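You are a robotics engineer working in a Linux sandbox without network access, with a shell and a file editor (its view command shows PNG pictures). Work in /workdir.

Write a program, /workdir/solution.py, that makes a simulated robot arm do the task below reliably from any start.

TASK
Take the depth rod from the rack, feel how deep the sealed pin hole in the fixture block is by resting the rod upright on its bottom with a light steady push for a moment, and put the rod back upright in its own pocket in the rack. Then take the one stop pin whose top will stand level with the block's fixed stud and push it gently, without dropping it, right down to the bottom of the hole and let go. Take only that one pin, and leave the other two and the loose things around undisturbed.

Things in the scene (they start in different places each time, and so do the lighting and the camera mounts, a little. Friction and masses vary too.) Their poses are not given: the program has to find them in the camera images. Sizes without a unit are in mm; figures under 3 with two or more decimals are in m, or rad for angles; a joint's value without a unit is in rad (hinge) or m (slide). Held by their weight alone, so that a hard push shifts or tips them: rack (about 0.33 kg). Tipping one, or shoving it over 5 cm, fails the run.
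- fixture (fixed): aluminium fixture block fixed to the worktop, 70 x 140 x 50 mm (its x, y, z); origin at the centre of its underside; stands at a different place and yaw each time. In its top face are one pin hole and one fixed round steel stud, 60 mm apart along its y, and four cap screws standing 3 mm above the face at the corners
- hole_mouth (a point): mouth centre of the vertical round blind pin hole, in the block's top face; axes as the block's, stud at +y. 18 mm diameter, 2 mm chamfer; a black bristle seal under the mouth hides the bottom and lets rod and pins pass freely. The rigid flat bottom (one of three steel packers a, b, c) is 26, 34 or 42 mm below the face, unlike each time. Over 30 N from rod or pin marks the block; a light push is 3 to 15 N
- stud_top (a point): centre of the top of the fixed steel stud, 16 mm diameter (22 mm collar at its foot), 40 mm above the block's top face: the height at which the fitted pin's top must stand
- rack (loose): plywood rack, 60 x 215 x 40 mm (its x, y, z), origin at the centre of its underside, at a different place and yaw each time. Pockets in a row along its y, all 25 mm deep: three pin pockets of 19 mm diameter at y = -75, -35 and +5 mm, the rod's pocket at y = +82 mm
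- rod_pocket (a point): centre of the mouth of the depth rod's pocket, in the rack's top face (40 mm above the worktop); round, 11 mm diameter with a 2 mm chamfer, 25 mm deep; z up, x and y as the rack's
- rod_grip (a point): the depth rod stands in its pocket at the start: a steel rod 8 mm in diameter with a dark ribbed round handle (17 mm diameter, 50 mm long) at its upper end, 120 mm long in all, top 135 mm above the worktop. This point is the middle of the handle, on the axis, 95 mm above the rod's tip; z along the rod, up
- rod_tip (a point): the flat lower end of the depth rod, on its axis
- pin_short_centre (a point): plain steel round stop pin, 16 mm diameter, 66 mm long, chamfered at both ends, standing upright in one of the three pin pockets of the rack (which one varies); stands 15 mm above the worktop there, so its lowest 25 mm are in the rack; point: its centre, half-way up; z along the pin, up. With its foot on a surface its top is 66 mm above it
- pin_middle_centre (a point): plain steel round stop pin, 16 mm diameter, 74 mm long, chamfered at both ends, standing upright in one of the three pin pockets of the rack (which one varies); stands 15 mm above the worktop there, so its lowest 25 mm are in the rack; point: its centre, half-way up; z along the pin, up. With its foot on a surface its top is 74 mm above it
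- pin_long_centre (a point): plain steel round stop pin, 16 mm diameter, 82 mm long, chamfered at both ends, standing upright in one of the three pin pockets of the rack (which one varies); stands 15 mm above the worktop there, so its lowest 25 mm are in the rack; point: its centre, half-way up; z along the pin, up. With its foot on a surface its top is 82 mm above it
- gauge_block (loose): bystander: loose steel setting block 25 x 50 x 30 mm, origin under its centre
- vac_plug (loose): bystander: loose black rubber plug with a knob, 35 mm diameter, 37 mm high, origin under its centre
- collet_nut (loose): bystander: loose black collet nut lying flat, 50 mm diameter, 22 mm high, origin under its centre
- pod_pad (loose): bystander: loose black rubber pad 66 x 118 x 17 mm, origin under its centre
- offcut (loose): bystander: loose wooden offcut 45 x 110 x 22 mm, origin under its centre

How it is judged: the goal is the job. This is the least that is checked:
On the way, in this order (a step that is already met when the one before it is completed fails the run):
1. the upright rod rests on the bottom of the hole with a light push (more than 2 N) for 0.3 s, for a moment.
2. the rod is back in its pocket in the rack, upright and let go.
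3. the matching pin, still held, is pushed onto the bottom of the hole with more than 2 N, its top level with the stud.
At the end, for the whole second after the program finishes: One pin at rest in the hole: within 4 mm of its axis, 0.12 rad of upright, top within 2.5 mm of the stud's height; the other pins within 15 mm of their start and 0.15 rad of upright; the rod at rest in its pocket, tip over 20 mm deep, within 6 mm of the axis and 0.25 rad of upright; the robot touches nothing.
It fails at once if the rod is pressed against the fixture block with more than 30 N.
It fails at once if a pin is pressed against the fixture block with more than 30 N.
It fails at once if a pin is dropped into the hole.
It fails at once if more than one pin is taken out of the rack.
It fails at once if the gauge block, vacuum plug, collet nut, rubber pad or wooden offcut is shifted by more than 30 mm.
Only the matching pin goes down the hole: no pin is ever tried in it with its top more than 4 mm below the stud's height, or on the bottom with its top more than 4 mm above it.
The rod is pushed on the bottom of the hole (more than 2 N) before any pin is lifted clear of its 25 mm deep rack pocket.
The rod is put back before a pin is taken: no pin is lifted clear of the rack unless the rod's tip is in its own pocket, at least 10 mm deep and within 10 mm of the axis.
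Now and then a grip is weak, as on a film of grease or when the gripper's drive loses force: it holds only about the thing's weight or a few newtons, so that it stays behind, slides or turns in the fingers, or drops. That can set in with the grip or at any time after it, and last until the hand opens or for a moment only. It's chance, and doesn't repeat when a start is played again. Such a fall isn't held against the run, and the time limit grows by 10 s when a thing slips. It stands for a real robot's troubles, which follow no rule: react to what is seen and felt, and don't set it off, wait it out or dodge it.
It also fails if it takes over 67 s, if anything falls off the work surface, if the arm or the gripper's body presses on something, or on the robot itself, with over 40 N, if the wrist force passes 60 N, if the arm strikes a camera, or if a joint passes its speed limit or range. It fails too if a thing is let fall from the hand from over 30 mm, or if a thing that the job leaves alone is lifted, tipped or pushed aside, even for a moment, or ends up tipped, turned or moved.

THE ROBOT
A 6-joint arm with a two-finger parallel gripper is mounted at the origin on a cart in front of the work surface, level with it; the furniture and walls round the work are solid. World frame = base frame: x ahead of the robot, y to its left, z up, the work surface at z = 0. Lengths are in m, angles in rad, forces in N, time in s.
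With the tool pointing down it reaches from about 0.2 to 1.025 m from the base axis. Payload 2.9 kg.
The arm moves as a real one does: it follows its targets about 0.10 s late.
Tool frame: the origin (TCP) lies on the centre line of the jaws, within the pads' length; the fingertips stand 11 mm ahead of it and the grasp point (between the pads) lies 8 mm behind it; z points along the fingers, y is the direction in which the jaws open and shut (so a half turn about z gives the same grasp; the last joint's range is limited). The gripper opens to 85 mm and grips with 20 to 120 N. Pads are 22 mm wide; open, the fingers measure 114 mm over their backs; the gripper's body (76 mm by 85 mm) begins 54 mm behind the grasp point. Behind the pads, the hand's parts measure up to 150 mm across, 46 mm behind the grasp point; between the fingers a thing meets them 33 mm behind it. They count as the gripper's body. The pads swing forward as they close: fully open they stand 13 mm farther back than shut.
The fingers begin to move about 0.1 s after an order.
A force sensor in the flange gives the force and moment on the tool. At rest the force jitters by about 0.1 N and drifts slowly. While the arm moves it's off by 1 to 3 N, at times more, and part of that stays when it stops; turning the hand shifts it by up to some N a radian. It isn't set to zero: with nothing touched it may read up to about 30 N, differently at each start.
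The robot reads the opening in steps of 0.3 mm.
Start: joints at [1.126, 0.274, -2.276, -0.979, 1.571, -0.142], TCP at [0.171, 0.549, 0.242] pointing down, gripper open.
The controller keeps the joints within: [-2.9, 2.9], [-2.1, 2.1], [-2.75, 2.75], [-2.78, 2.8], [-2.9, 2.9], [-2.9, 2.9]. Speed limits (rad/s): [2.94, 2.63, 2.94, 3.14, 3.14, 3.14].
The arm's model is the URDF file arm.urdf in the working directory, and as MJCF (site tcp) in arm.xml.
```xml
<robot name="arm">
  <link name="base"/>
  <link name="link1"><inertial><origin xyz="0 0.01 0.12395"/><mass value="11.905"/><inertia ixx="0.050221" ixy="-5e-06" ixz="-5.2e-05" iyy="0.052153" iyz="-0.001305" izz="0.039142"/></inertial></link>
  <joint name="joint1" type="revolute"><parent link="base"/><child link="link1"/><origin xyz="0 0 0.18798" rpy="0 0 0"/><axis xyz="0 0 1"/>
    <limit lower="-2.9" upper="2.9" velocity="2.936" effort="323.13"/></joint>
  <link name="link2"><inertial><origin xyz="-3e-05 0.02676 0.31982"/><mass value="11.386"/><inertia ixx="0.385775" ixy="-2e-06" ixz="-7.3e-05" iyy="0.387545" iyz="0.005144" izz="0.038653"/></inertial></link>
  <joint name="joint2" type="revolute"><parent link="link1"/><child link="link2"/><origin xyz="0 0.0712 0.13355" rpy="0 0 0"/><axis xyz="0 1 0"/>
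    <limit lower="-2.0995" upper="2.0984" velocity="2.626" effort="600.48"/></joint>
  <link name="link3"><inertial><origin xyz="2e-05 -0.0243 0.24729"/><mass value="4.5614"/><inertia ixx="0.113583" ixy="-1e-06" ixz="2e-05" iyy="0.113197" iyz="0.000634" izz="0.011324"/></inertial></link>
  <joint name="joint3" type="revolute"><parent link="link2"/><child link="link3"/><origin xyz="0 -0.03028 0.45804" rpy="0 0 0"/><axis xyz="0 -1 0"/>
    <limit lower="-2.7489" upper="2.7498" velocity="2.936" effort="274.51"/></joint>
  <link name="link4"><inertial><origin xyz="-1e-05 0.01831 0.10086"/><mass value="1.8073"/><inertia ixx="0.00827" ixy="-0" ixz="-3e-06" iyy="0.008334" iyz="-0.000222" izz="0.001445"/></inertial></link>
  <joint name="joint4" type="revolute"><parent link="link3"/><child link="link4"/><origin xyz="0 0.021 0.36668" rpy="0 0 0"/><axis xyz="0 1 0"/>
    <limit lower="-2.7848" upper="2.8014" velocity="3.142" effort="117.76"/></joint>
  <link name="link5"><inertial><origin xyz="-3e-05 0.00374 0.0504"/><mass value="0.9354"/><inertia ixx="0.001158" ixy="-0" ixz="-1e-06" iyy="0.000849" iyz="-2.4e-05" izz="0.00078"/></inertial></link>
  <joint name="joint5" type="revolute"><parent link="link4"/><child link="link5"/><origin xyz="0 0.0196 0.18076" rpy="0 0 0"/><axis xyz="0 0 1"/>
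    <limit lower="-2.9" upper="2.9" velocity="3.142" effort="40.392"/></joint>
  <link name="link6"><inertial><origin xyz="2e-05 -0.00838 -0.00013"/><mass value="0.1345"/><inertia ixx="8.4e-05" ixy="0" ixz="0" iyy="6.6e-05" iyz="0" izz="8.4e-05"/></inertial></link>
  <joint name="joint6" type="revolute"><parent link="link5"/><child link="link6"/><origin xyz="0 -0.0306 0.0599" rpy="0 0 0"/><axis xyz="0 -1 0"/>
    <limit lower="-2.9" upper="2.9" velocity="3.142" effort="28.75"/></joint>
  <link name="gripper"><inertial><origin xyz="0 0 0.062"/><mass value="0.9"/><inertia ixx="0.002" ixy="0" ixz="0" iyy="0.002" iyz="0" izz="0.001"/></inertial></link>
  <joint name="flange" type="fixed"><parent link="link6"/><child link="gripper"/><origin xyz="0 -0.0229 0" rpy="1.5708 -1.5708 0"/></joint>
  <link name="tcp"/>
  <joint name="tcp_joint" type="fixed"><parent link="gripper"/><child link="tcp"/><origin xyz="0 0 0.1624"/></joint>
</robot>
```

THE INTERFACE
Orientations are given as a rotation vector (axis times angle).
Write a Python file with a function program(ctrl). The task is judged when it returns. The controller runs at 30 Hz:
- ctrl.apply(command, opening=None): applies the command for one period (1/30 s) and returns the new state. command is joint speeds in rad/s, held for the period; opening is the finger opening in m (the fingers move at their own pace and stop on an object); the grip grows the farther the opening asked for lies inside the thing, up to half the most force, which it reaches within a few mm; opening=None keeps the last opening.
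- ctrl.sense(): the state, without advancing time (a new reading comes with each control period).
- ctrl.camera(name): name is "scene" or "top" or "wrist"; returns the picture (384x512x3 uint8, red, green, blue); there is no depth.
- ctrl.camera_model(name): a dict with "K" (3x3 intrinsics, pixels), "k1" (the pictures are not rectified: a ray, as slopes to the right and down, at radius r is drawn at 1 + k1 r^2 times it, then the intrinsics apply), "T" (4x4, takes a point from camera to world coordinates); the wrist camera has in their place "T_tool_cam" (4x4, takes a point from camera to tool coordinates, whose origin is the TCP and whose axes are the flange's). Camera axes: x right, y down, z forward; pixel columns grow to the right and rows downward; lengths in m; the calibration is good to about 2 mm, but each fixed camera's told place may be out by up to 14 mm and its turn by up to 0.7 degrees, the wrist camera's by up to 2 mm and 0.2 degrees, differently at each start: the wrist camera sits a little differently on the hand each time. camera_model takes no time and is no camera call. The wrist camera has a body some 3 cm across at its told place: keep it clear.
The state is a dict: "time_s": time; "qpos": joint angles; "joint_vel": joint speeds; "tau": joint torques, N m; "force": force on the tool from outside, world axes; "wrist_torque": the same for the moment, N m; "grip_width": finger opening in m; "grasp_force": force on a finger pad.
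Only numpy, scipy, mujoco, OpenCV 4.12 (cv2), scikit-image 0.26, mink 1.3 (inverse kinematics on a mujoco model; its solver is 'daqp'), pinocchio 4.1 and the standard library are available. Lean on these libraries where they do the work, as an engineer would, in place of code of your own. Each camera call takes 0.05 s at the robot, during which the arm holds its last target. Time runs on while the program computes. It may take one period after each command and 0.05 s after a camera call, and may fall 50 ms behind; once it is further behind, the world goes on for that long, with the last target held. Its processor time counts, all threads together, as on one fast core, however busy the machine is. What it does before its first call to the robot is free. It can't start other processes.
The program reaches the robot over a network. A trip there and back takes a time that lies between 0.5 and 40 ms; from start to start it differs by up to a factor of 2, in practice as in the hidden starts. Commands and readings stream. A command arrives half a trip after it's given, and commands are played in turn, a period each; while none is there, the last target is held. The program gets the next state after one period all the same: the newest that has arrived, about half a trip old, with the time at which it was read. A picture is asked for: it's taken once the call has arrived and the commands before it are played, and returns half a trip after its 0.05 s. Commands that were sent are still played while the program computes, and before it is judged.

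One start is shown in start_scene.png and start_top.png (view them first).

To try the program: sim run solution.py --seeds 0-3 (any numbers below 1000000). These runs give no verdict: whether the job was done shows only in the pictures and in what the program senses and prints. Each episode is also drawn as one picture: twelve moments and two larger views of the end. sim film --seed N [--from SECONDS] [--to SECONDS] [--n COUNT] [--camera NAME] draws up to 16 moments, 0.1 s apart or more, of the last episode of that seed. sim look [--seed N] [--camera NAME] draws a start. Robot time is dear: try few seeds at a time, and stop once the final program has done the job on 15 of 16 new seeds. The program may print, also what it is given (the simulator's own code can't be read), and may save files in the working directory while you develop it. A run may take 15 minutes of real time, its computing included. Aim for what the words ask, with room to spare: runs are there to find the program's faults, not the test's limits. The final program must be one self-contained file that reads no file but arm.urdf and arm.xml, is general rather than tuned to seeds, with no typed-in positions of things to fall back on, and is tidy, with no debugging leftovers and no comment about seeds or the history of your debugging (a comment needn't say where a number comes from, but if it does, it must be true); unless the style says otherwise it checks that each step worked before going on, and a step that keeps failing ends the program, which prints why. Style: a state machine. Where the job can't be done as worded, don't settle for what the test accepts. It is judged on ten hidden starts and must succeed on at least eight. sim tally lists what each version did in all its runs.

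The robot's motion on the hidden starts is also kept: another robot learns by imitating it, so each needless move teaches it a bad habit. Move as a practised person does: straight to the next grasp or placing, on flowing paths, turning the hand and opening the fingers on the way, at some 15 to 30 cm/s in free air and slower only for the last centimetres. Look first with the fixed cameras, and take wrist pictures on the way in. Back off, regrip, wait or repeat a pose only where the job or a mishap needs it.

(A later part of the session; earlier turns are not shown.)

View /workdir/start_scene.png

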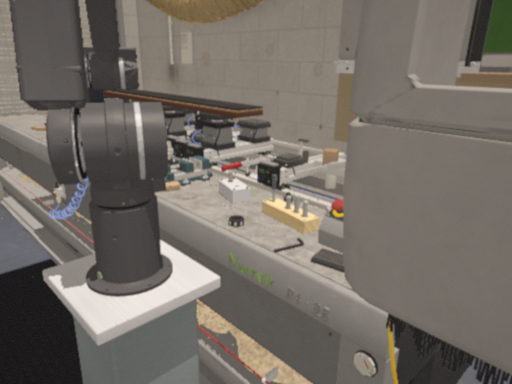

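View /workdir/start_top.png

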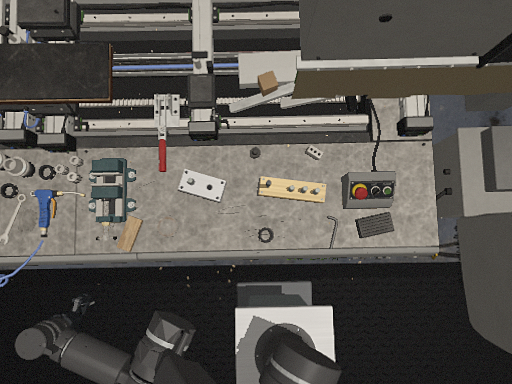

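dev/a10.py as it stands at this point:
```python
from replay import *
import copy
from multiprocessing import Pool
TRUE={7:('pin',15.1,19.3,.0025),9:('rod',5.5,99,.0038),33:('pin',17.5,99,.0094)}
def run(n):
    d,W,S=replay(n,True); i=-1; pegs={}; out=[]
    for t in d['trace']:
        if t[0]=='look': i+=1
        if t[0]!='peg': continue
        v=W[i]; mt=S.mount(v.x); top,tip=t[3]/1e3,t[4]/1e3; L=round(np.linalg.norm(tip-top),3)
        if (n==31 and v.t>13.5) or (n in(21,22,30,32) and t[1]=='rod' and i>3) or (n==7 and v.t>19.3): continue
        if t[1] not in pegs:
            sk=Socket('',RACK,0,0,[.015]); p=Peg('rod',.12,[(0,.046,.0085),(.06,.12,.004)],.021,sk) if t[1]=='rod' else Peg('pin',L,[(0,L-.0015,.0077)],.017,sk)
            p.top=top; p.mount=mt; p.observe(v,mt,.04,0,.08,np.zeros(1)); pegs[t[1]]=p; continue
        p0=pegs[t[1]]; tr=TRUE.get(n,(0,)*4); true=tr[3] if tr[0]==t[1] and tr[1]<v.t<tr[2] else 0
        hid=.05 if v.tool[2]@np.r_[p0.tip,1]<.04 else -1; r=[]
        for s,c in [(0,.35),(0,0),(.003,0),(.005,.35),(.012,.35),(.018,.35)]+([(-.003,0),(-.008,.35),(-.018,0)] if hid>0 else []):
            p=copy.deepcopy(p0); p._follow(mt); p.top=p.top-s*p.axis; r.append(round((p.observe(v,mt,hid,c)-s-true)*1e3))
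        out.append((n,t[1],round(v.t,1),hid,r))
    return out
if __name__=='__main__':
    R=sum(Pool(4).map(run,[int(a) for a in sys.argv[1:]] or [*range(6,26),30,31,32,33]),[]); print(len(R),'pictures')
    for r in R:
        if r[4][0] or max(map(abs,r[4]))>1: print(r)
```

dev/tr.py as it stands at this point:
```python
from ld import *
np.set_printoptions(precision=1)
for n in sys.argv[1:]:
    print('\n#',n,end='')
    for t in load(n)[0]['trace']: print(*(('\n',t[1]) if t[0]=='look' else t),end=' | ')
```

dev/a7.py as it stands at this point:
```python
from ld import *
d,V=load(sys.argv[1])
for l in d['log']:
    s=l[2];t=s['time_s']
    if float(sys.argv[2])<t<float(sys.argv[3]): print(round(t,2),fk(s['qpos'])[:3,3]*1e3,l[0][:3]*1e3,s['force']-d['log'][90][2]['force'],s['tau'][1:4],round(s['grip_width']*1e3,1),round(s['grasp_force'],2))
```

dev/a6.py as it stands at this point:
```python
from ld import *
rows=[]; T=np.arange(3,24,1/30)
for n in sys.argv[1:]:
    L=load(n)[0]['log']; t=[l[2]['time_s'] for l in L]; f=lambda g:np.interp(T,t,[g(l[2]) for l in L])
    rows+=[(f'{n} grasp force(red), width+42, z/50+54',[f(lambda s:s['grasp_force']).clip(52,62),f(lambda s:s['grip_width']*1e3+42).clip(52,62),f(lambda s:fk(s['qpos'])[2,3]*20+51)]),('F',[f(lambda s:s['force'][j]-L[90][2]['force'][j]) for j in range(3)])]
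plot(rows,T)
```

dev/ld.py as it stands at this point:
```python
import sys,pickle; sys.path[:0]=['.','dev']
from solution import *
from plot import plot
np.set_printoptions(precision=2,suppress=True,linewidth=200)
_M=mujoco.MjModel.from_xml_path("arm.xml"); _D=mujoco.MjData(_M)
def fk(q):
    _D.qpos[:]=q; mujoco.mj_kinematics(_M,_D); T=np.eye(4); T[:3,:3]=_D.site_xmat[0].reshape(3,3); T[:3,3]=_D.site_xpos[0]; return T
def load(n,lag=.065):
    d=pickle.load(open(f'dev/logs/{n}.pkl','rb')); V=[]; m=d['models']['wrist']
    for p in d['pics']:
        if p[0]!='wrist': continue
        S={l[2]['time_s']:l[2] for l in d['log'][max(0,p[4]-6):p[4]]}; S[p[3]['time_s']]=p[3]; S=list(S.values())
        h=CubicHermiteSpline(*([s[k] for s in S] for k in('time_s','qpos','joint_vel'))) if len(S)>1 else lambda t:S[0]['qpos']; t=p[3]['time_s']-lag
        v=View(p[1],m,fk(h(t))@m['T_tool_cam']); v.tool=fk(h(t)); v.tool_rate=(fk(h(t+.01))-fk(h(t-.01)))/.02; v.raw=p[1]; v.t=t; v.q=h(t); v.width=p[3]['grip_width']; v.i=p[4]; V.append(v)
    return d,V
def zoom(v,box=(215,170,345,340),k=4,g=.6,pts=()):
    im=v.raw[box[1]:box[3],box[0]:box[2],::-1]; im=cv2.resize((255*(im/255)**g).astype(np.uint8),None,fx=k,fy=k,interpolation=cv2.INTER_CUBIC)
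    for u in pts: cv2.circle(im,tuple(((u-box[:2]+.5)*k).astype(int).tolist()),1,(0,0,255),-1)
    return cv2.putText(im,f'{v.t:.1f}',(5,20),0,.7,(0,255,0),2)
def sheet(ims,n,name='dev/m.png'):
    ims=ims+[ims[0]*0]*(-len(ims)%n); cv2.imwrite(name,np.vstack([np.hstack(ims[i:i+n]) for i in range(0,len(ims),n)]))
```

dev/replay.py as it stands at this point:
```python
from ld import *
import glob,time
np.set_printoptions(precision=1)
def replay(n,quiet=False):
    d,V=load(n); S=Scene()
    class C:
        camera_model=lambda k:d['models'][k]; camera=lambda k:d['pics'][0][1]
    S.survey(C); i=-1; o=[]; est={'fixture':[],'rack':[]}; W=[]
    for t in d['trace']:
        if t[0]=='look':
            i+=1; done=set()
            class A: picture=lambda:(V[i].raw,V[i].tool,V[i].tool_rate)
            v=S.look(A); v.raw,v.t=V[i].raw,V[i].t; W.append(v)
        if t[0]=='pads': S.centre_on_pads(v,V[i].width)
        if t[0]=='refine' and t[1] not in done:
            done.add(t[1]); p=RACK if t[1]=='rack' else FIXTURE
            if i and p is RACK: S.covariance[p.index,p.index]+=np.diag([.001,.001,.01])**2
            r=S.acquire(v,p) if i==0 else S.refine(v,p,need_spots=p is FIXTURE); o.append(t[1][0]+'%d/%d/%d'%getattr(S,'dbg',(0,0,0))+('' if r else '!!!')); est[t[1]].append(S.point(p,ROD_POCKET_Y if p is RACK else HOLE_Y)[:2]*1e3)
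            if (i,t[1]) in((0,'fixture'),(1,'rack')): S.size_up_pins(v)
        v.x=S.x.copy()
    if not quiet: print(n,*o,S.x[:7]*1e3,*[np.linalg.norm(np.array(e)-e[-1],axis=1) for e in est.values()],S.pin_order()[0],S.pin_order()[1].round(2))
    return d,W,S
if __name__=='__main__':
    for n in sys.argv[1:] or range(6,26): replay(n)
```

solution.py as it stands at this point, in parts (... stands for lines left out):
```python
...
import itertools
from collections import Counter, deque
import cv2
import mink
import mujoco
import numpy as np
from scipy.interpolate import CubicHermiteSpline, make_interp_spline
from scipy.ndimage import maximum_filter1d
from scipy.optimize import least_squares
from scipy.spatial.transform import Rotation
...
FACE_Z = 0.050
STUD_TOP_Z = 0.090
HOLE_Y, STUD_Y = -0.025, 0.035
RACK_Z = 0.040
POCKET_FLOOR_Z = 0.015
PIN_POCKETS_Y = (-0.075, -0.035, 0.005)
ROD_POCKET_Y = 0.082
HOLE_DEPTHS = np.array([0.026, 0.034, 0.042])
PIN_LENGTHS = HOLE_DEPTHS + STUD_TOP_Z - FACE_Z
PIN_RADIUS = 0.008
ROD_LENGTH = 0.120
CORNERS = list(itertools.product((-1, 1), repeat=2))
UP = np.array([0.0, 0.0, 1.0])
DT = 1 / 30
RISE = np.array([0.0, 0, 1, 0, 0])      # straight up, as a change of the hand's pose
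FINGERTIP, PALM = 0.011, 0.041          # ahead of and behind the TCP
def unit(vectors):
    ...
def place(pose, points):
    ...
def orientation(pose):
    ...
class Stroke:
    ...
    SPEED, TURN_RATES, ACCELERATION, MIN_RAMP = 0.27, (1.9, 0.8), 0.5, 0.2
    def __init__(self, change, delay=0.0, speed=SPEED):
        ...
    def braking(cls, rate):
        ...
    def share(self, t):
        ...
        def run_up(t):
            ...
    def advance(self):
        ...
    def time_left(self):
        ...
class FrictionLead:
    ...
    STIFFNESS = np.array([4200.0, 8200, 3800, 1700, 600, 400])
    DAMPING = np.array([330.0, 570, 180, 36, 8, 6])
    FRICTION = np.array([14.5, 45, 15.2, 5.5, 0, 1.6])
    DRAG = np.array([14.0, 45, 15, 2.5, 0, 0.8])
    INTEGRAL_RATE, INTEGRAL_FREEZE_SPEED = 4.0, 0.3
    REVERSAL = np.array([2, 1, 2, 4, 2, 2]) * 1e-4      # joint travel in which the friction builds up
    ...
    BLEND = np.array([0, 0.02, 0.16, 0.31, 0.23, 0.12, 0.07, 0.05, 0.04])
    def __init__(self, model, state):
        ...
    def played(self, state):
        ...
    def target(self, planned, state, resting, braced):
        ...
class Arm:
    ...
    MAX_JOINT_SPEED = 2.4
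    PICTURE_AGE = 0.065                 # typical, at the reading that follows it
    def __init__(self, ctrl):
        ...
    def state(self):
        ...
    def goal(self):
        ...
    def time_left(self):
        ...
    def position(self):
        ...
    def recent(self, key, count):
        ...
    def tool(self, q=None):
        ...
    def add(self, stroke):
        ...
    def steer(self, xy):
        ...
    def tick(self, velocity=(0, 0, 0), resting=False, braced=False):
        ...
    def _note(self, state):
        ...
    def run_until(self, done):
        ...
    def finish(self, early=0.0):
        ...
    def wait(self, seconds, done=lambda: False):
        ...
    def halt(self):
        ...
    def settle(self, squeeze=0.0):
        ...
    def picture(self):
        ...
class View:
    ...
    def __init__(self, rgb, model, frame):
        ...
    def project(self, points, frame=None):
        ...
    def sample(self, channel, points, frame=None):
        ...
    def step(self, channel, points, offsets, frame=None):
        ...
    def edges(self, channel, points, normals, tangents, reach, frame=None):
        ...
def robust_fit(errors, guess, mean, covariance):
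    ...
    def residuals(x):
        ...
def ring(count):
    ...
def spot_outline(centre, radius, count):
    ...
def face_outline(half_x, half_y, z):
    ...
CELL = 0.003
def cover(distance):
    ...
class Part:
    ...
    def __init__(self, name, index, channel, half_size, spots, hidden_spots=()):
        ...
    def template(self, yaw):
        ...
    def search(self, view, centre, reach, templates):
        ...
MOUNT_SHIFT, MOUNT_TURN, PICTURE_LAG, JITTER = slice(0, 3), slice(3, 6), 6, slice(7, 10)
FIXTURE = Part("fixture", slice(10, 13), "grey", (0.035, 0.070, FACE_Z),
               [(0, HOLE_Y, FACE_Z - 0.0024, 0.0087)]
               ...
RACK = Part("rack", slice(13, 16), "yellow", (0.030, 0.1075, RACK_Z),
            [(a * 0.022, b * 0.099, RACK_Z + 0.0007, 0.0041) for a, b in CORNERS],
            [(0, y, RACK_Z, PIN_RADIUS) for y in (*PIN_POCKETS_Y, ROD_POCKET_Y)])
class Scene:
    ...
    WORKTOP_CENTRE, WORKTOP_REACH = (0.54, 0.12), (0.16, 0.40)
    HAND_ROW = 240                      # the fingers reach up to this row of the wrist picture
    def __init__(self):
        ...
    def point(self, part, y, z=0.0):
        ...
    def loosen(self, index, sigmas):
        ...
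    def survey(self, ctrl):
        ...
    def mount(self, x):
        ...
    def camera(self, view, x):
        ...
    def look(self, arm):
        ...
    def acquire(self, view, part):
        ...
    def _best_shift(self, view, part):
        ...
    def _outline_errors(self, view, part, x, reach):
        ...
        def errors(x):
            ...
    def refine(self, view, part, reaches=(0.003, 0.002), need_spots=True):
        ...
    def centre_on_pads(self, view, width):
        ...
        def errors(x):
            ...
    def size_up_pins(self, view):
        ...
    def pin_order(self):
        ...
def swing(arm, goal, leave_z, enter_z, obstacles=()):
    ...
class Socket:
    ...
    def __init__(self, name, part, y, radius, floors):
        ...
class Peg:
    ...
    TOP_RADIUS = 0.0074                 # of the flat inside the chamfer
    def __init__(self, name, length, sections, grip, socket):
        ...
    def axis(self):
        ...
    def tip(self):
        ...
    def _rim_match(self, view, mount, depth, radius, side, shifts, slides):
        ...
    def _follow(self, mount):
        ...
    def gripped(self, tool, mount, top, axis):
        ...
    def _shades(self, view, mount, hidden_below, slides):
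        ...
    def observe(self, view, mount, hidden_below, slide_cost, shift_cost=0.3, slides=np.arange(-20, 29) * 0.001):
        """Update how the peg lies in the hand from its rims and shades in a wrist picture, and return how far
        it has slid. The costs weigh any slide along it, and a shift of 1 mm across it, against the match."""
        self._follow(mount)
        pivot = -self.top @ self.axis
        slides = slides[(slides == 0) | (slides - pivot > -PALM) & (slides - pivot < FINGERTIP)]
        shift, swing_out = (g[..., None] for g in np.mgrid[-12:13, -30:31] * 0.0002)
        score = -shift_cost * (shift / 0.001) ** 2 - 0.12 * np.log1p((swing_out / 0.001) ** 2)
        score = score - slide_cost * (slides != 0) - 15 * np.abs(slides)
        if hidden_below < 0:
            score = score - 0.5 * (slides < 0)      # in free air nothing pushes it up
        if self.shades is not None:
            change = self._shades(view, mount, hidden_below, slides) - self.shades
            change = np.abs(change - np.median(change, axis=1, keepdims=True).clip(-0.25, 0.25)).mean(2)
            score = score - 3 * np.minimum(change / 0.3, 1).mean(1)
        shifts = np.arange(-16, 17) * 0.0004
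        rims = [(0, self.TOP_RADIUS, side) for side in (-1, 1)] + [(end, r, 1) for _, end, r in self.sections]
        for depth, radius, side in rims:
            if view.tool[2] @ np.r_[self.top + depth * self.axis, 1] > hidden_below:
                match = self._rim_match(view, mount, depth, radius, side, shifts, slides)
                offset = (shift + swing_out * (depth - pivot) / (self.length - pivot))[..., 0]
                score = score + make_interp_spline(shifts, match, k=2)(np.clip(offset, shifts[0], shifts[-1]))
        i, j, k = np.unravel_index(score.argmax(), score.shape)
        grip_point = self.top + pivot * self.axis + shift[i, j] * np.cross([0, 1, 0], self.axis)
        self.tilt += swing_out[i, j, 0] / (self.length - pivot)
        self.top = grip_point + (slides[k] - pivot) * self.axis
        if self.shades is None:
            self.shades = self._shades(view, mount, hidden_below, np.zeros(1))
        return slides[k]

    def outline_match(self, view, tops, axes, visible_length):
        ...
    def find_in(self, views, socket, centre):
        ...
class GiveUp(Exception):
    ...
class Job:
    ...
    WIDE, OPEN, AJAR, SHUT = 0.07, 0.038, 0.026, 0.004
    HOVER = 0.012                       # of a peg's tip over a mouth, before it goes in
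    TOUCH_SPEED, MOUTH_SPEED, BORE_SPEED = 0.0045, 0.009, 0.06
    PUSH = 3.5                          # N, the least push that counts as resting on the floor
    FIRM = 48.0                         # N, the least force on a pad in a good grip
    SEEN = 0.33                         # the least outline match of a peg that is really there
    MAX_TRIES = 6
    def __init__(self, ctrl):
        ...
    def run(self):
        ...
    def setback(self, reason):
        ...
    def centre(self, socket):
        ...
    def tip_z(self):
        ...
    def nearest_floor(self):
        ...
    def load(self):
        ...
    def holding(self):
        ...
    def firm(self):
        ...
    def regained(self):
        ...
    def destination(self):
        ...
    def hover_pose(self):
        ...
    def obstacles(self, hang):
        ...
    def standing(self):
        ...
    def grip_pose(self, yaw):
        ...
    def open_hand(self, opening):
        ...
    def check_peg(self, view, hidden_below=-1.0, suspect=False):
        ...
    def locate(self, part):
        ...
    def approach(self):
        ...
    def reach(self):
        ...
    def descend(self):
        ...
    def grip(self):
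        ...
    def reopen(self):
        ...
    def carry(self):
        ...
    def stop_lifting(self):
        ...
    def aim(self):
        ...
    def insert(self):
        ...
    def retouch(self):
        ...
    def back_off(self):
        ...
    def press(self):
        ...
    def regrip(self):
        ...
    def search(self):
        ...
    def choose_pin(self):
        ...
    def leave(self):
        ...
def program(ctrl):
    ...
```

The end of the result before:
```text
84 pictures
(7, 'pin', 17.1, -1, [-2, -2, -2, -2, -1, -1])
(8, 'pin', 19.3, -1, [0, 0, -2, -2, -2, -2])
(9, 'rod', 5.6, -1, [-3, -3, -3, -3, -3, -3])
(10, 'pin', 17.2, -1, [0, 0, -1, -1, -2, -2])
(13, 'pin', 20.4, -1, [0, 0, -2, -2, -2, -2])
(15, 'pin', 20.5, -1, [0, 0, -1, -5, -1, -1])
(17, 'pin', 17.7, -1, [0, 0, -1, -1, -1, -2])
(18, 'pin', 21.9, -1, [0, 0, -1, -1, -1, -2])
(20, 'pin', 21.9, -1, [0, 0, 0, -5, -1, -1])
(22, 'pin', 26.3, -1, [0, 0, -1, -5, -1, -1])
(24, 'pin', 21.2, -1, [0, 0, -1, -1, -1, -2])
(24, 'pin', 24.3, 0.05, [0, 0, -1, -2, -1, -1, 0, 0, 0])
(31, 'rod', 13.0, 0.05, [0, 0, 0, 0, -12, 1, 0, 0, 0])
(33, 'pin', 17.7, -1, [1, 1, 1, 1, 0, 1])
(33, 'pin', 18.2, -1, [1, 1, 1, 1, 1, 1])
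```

```bash
cd /workdir; python - <<'E'
exec(open('dev/ed.py').read())
rep("""        pivot = -self.top @ self.axis
        slides = slides[(slides == 0) | (slides - pivot > -PALM) & (slides - pivot < FINGERTIP)]
""","""        slides = slides[(slides == 0) | (self.top[2] + slides > -PALM) & (self.top[2] + slides < FINGERTIP)]
""")
rep("swing_out * (depth - pivot) / (self.length - pivot)","swing_out * depth / self.length")
between("        grip_point =","        if self.shades is None","""        self.top = self.top + shift[i, j] * np.cross([0, 1, 0], self.axis) + slides[k] * self.axis
        self.tilt += swing_out[i, j, 0] / self.length
""")
rep("else 0.35","else 0.2"); save()
E
sed -i 's/,\.35)/,.2)/g' dev/a10.py; python dev/a10.py; . dev/t.sh
t 31 "('pin',lambda j:near(j,j.hole,.004) and j.tip_z()<.04,lambda n,j:.019 if n<8 else None)"
t 32 "('rod',lambda j:near(j,j.hole,.006) and j.tip_z()<.058,lambda n,j:.06)"
t 34 "('pin',lambda j:j.tip_z()>.022,lambda n,j:.0165 if n<12 else None)"
t 35 "('rod',lambda j:j.target is j.pocket and j.arm.pose[2]>j.arm.position[2]+.002,lambda n,j:.0172 if n<6 else None)"
```

```text
84 pictures
(9, 'rod', 5.6, -1, [-2, -2, -2, -2, -2, -2])
(15, 'pin', 20.5, -1, [0, 0, -1, -5, -1, -1])
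(22, 'pin', 26.3, -1, [0, 0, 0, -5, 0, 0])
(31, 'rod', 13.0, 0.05, [0, 0, 0, 0, -12, 0, 0, 0, 0])
(33, 'pin', 17.7, -1, [1, 1, 1, 1, 1, 1])
(33, 'pin', 18.2, -1, [1, 1, 1, 1, 1, 1])
seed 31: ran (30.52 s); peaks (forces smoothed over 0.04 s; joint_speed as a share of its limit): {'wrist_N': 26.04, 'joint_speed': 0.68}; 5.2 s: the rod has slid 3 mm in the fingers.; The rod rests 33.8 mm down the hole, pushed with 8.6 N.; 12.6 s: the rod has slid 1 mm in the fingers.; The rod rests 25.9 mm down the rod's pocket, pushed with 9.3 N.; order (2, 1, 0) 1.33; Taking the 74 mm pin.; inject 22.45 search 22.9 tip 22.4; 23.1 s: the pin is not in the hand.; find_in 0.59 0.016 [-0. -1.8 1. 1. ] reach 24.5 tip 67.8 descend 24.5 tip 67.8 grip 25.6 tip 26.7 retouch 26.0 tip 16.0 insert 26.6 tip 19.9 press 27.5 tip 16.0; The pin rests 34.1 mm down the hole, pushed with 10.2 N. leave 28.1 tip 15.9; find_in 0.63 0.016 [-0.9 -1.6 -0.5 -0.5]; The pin is fitted.;

seed 32: ran (27.91 s, 0.43 s of it while the program computed); peaks (forces smoothed over 0.04 s; joint_speed as a share of its limit): {'wrist_N': 12.73, 'joint_speed': 0.74}; inject 5.8833 search 6.1 tip 46.9; 6.3 s: the rod is not in the hand.; find_in 0.63 0.024000000000000004 [ -2.8 0. -13.5 37.5] reach 7.7 tip 75.3 descend 7.7 tip 75.3 grip 9.2 tip 30.1 retouch 10.5 tip 17.5 insert 11.1 tip 21.2 press 12.2 tip 17.5; 12.9 s: the rod has slid -9 mm in the fingers.; The rod rests 23.6 mm down the hole, pushed with 11.2 N. carry 12.9 tip 26.4 aim 14.3 tip 63.1 insert 14.4 tip 54.5 press 17.1 tip 17.4; The rod rests 22.7 mm down the rod's pocket, pushed with 10.2 N. choose_pin 17.4 tip 17.3; order (0, 2, 1) 1.17; Taking the 66 mm pin. descend 17.6 tip 42.4 grip 19.7 tip 10.8 carry 20.2 tip 15.0 aim 22.2 tip 73.4 insert 22.4 tip 63.8 press 24.9 tip 24.0; The pin rests 26.1 mm down the hole, pushed with 13.2 N. leave 25.5 tip 23.9; find_in 0.6 0.024000000000000004 [ 0.9 0. -0.6 2.4]; The pin is fitted.;

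seed 34: ran (27.42 s); peaks (forces smoothed over 0.04 s; joint_speed as a share of its limit): {'wrist_N': 11.48, 'joint_speed': 0.71}; The rod rests 25.9 mm down the hole, pushed with 10.1 N.; The rod rests 25.1 mm down the rod's pocket, pushed with 9.5 N.; order (0, 1, 2) 1.43; Taking the 66 mm pin.; inject 15.8667 search 16.1 tip 63.9; 16.3 s: the pin is not in the hand.; find_in 0.65 0.015 [ 2. -1.2 1.1 1.1] reach 17.7 tip 75.7 descend 17.7 tip 75.7 grip 18.8 tip 27.0 carry 19.6 tip 15.0 aim 21.8 tip 74.4 insert 21.9 tip 66.1 press 24.4 tip 24.0; The pin rests 26.1 mm down the hole, pushed with 11.8 N. leave 25.0 tip 23.9; find_in 0.67 0.024000000000000004 [-0. -1.8 -0.6 0.9]; The pin is fitted.;

seed 35: ran (35.09 s); peaks (forces smoothed over 0.04 s; joint_speed as a share of its limit): {'wrist_N': 12.72, 'joint_speed': 0.71}; The rod rests 41.7 mm down the hole, pushed with 9.3 N.; inject 12.0333 stop_lifting 12.2 tip 9.6; 12.5 s: the rod has slid 21 mm in the fingers. regrip 12.5 tip 10.5; 12.5 s: the rod gives way in the fingers. reopen 12.5 tip 11.4 grip 13.2 tip -8.7 carry 13.5 tip 8.0 aim 15.2 tip 62.7; 15.3 s: the rod has slid 6 mm in the fingers. insert 15.5 tip 50.0 regrip 19.2 tip 11.5; 19.3 s: the rod gives way in the fingers. reopen 19.3 tip 11.4 grip 19.9 tip 9.7 retouch 20.2 tip 15.0 insert 20.8 tip 18.8 press 21.8 tip 15.0; The rod rests 25.1 mm down the rod's pocket, pushed with 10.5 N. choose_pin 22.0 tip 14.9; order (2, 1, 0) 1.44; Taking the 82 mm pin. descend 22.2 tip 32.1 grip 24.4 tip 8.0 carry 24.8 tip 15.0 aim 27.0 tip 74.4 insert 27.1 tip 66.1 back_off 27.9 tip 50.1; 27.9 s: the pin is blocked on its way into the hole. aim 28.3 tip 60.3 insert 28.5 tip 61.5 press 32.1 tip 8.1; The pin rests 41.9 mm down the hole, pushed with 13.7 N. leave 32.7 tip 8.1; find_in 0.56 0.008 [-0.9 0. -1.1 1.9]; The pin is fitted.;
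```

```bash
cd /workdir; python dev/tr.py 35| tr -s ' '; python dev/a7.py 35 27.7 28; sed -i 's/arange(3,24/arange(3,33/' dev/a6.py; python dev/a6.py 31 35; python - <<'E'
import sys; sys.path.insert(0,'dev')
from ld import *
V=load(35)[1]; sheet([zoom(v,(215,150,345,350),k=3) for v in [V[2]]+V[5:9]+V[-5:]],5)
E
```

View /workdir/dev/m.png

View /workdir/dev/p.png

```text

# 35
 2.72 | pads [-0.1 -1.1 -0. -0.2 -1.6 0.6] | refine rack True [ -0.2 -1.2 0.9 0.9 -0.6 1. 8.5 0.1 -0.1 -0.1 507. 258. 349.1 494.9 -61.8 156. ] | refine fixture True [ -0.2 -1.1 0.6 1.2 -1.7 0.5 7.7 0.1 -0.1 -0.1 506.9 254.3 351.3 494.8 -61.4 156.6] | 
 3.12 | refine rack True [ -0.2 -1.1 0.7 1.8 -1.7 0.4 7.7 -0. -0. -0.2 507. 254.5 351.4 495. -61.1 158.3] | refine fixture True [ -0.2 -1.3 0.9 2.2 -0.7 -0. 6.5 -0.1 -0.1 -0.4 506.7 254.9 352.8 495.2 -61.2 158.9] | 
 4.08 | peg rod 0.0 [ 1.2 0. -21.1] [ 0.2 0. 98.9] | 
 5.76 | refine fixture True [ -0.1 -1.4 0.7 2.2 -0.6 -3.1 4.7 -0.1 -0.4 0.3 506. 255.4 356.1 495.4 -60.9 162.2] | peg rod 0.0 [ 1.3 0. -21.1] [-0.1 0. 98.9] | 
 11.93 | peg rod 0.0 [ 1.3 0. -21.1] [-0.5 0. 98.9] | 
 12.48 | peg rod 0.021 [ 1.2 0. -0.1] [ -0.8 0. 119.9] | 
 13.49 | peg rod 0.0 [ -1.3 0. -21. ] [-1.3 0. 99. ] | 
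 15.31 | refine rack True [ -0.2 -1.4 0.6 3. -0.3 -3.1 4.4 0. 0.1 0.3 506.2 255.4 356.2 495.6 -60.7 161.2] | peg rod 0.006 [ -1. 0. -15.] [ 1.1 0. 105. ] | 
 19.23 | peg rod 0.0 [ -1. 0. -15.] [ 1.3 0. 105. ] | 
 20.23 | peg rod 0.0 [ 2. 0. -20.7] [ 1.6 0. 99.3] | 
 23.82 | refine rack True [ 0.9 -1.6 0.5 3.6 -0.2 -3.4 5.4 -0. -0. 0. 507.3 255.8 356.4 497.2 -60.3 156.1] | 
 24.76 | peg pin 0.0 [ 1.2 0. -16.7] [ 1.3 0. 65.3] | 
 27.07 | refine fixture True [ 1.1 -1.6 0.4 3.1 -0.4 -3.3 5. -0. -0.2 0.4 507.4 255.8 356.2 497.2 -60.3 155.5] | peg pin 0.0 [ 1.3 0. -16.7] [ 0.8 0. 65.3] | 
 28.43 | refine fixture True [ 1.1 -1.6 0.3 3.2 -0.6 -3.3 5.7 -0.1 -0.1 0.1 507.4 255.9 356.1 497.1 -60.3 156.2] | peg pin 0.0 [ 1.2 0. -16.7] [ 0.1 0. 65.3] | 
 33.7 | refine fixture True [ 1.2 -1.5 0.2 2.6 -0.8 -3.4 6.7 0.1 -0. 0.4 507.4 256. 356.2 497. -60.3 157.4] | 27.71 [517.08 231.44 117.26] [516.23 231.63 115.15] [ 4.35 -1.11 -0.43] [ -9.52 -10.2  -13.03] 14.2 58.45
27.74 [517.03 231.43 116.67] [516.23 231.63 114.85] [ 4.2  -1.15 -0.38] [-10.13 -10.42 -13.06] 14.2 58.45
27.77 [517.01 231.42 116.21] [516.23 231.63 114.55] [ 4.16 -1.24 -1.12] [ -8.74 -10.55 -13.09] 14.2 58.45
27.81 [517.04 231.43 115.88] [516.23 231.63 114.25] [ 4.12 -1.27 -1.17] [ -7.35 -10.58 -13.06] 14.2 58.45
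27.84 [517.06 231.44 115.61] [516.23 231.63 113.95] [ 4.21 -1.37 -1.08] [ -5.41 -10.56 -13.04] 14.2 58.45
27.88 [517.15 231.46 115.44] [516.23 231.63 113.65] [ 3.85 -1.35  1.9 ] [ -2.98 -10.51 -12.74] 14.2 58.58
27.91 [517.27 231.5  115.33] [516.23 231.63 115.44] [ 3.12 -1.6   4.61] [ -0.01 -10.46 -11.99] 14.2 58.94
27.94 [517.41 231.54 115.26] [516.23 231.63 115.48] [ 2.74 -1.41  7.47] [-10.46 -10.31 -10.38] 14.2 59.31
27.98 [517.42 231.54 115.19] [516.23 231.63 115.78] [ 3.5  -1.32  7.73] [-39.93  -9.54  -7.55] 14.2 59.42
```

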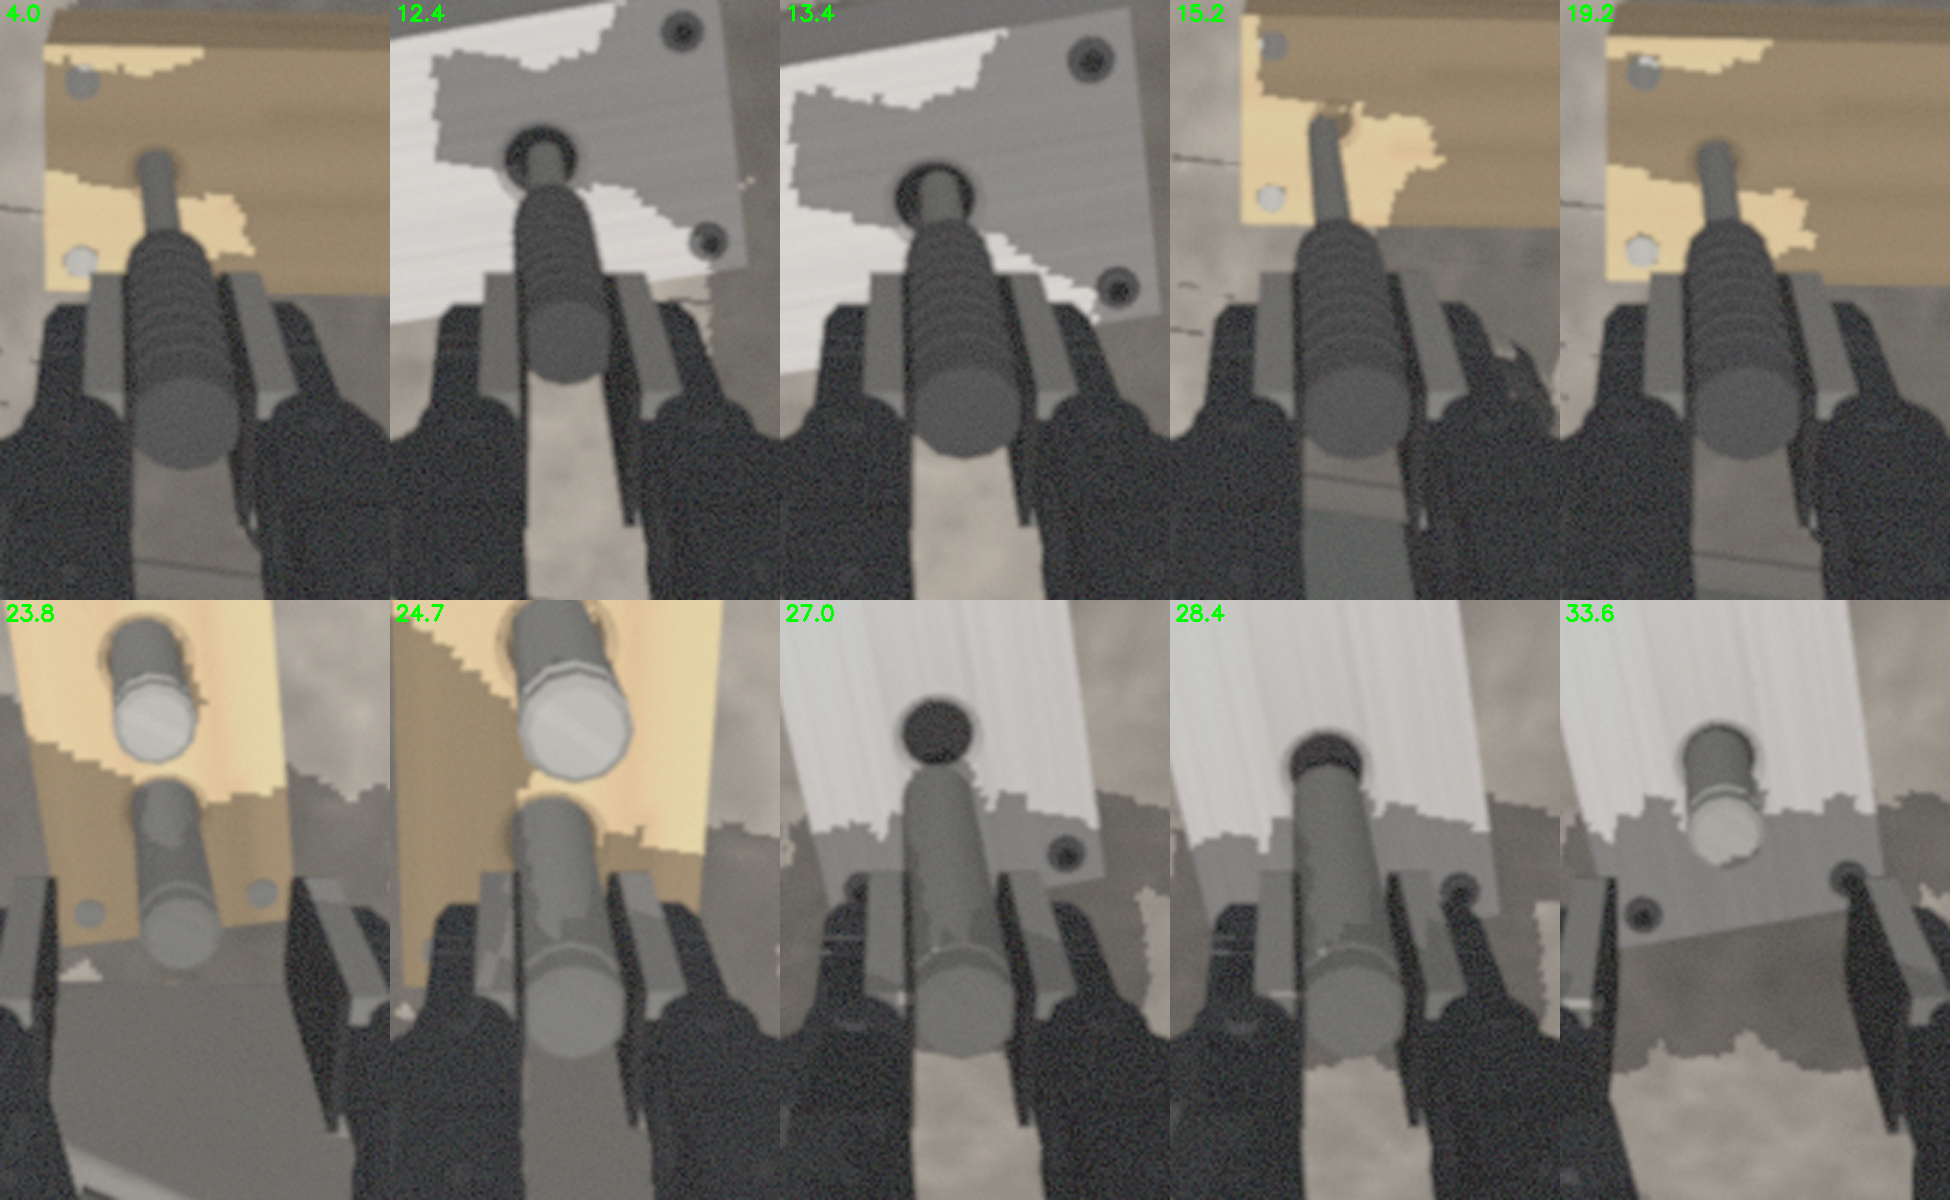

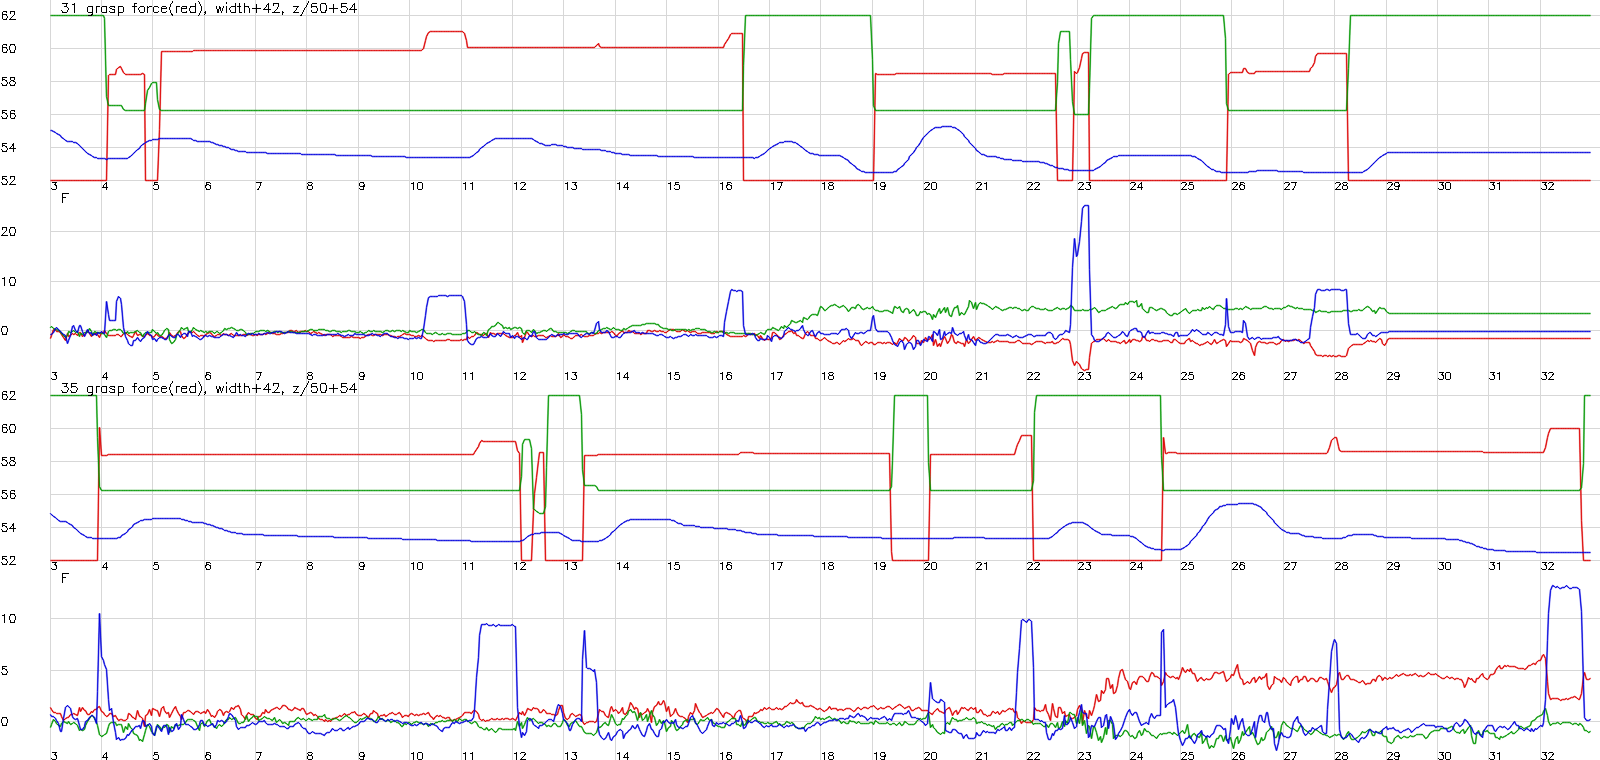

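```bash
cd /workdir; cat > dev/a11.py <<'E'
from replay import *
from multiprocessing import Pool
def fit(v,c,r,N,fr=None):
    g=np.mgrid[-25:26,-25:26,0:1].reshape(3,-1).T*1e-4; e=np.linalg.norm(v.step(v.rgb,(c+g)[:,None]+r*N,.0004*N,fr),axis=2); return g[np.sqrt(e).mean(1).argmax()][:2]*1e3
def run(n):
    d,W,S=replay(n,True); i=-1; obs=[]
    for t in d['trace']:
        if t[0]=='look': i+=1
        if t[0]=='peg' and t[1]=='pin': obs.append((W[i],t[3]/1e3,t[4]/1e3))
    v,top,tip=obs[1]; mt=S.mount(v.x); R=ring(36)
    a=fit(v,top,.0074,R,mt); b=fit(v,tip-[0,0,.0015],.0077,R[R[:,0]>-.1],mt)
    fin=fit(W[-1],S.point(FIXTURE,HOLE_Y,.09),.0074,R); stud=fit(W[-1],S.point(FIXTURE,STUD_Y,.09),.0074,R); S.x=v.x; h=S.point(FIXTURE,HOLE_Y)
    L=[l for l in d['log'] if l[2]['time_s']>v.t]; P=np.array([fk(l[2]['qpos'])[:3]@np.r_[tip,1] for l in L]); F=np.array([l[2]['force'] for l in L]); k=np.argmax(P[:,2]<.0503); k2=np.argmax(P[:,2]<.045)
    return np.r_[n,a,b,fin,stud,(P[k]-h)[:2]*1e3,F[k:k2,2].max()-F[k-5:k,2].mean()]
R=np.array(Pool(4).map(run,[int(a) for a in sys.argv[1:]] or [6,8,9,10,11,12,13,14,15,16,17,18,20,21,22,23,25,30,32,35])); print('n, top(tool xy), tip(tool xy), final top(world), stud, at mouth(world), bump'); print(R); print(np.median(R,0))
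E
python dev/a11.py
```

```text
n, top(tool xy), tip(tool xy), final top(world), stud, at mouth(world), bump
[[  6.   -0.3   0.2   0.2  -0.3   0.4   0.7   0.   -0.1   0.6   0.1   0.6]
 [  8.   -0.1   0.    0.8   0.    0.7   1.5  -0.1   0.    0.    0.1   0.5]
 [  9.   -0.1   0.1   0.3  -0.4  -0.1   0.8   0.   -0.2   0.1   0.2   0.4]
 [ 10.    0.    0.    0.   -0.2   0.5   0.8  -0.1  -0.1   0.2   0.2   0.8]
 [ 11.   -0.1   0.2  -0.5  -0.1   0.5  -0.4   0.1   0.    0.3  -0.    0.7]
 [ 12.   -0.2   0.1   0.1  -0.5  -0.2   0.5   0.1   0.    0.3   0.    0.1]
 [ 13.    0.    0.1   0.4  -0.1   0.2   0.5   0.    0.2  -0.2  -0.    0.8]
 [ 14.   -0.1   0.2  -1.   -0.3  -0.2  -0.4   0.1   0.    0.3   0.1   0.6]
 [ 15.    0.2   0.   -0.6  -0.3  -0.1  -0.6   0.4  -0.1   0.    0.3   1. ]
 [ 16.    0.1   0.    0.3  -0.1  -0.5   0.7   0.   -0.3   0.   -0.    0.6]
 [ 17.    0.1  -0.1   0.   -0.2  -0.3   0.1   0.4  -0.1  -0.1   0.1   1.1]
 [ 18.   -0.1   0.2   0.3  -0.2  -0.5  -0.4  -0.1  -0.1   0.1  -0.    0.4]
 [ 20.    0.2   0.1  -0.2   0.1   0.1   0.5   0.2  -0.1   0.1  -0.1   0.1]
 [ 21.    0.2   0.2   0.   -0.2  -0.5   0.8  -0.2  -0.1  -0.4  -0.1   0.9]
 [ 22.   -0.1   0.2   0.2  -0.2  -0.6   0.6   0.2  -0.3   0.7   0.3   0.5]
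 [ 23.   -0.1   0.2   0.2  -0.2   0.    0.4   0.2   0.2   0.1   0.1   1.7]
 [ 25.    0.1   0.    0.   -0.2  -0.7  -0.2  -0.4  -0.1   0.1  -0.1   1.3]
 [ 30.   -0.3   0.2   0.   -0.1   0.7   0.6   0.   -0.1   0.2  -0.1   0.7]
 [ 32.    0.9   0.    0.8  -0.4   2.5   2.5  -2.    0.   -0.7 -25.7   0.8]
 [ 35.   -0.2   0.1  -0.5  -0.1  -1.    0.5  -0.1   0.    0.9  -0.2   8.8]]
[16.5 -0.1  0.1  0.1 -0.2 -0.1  0.5  0.  -0.1  0.1  0.   0.7]
```

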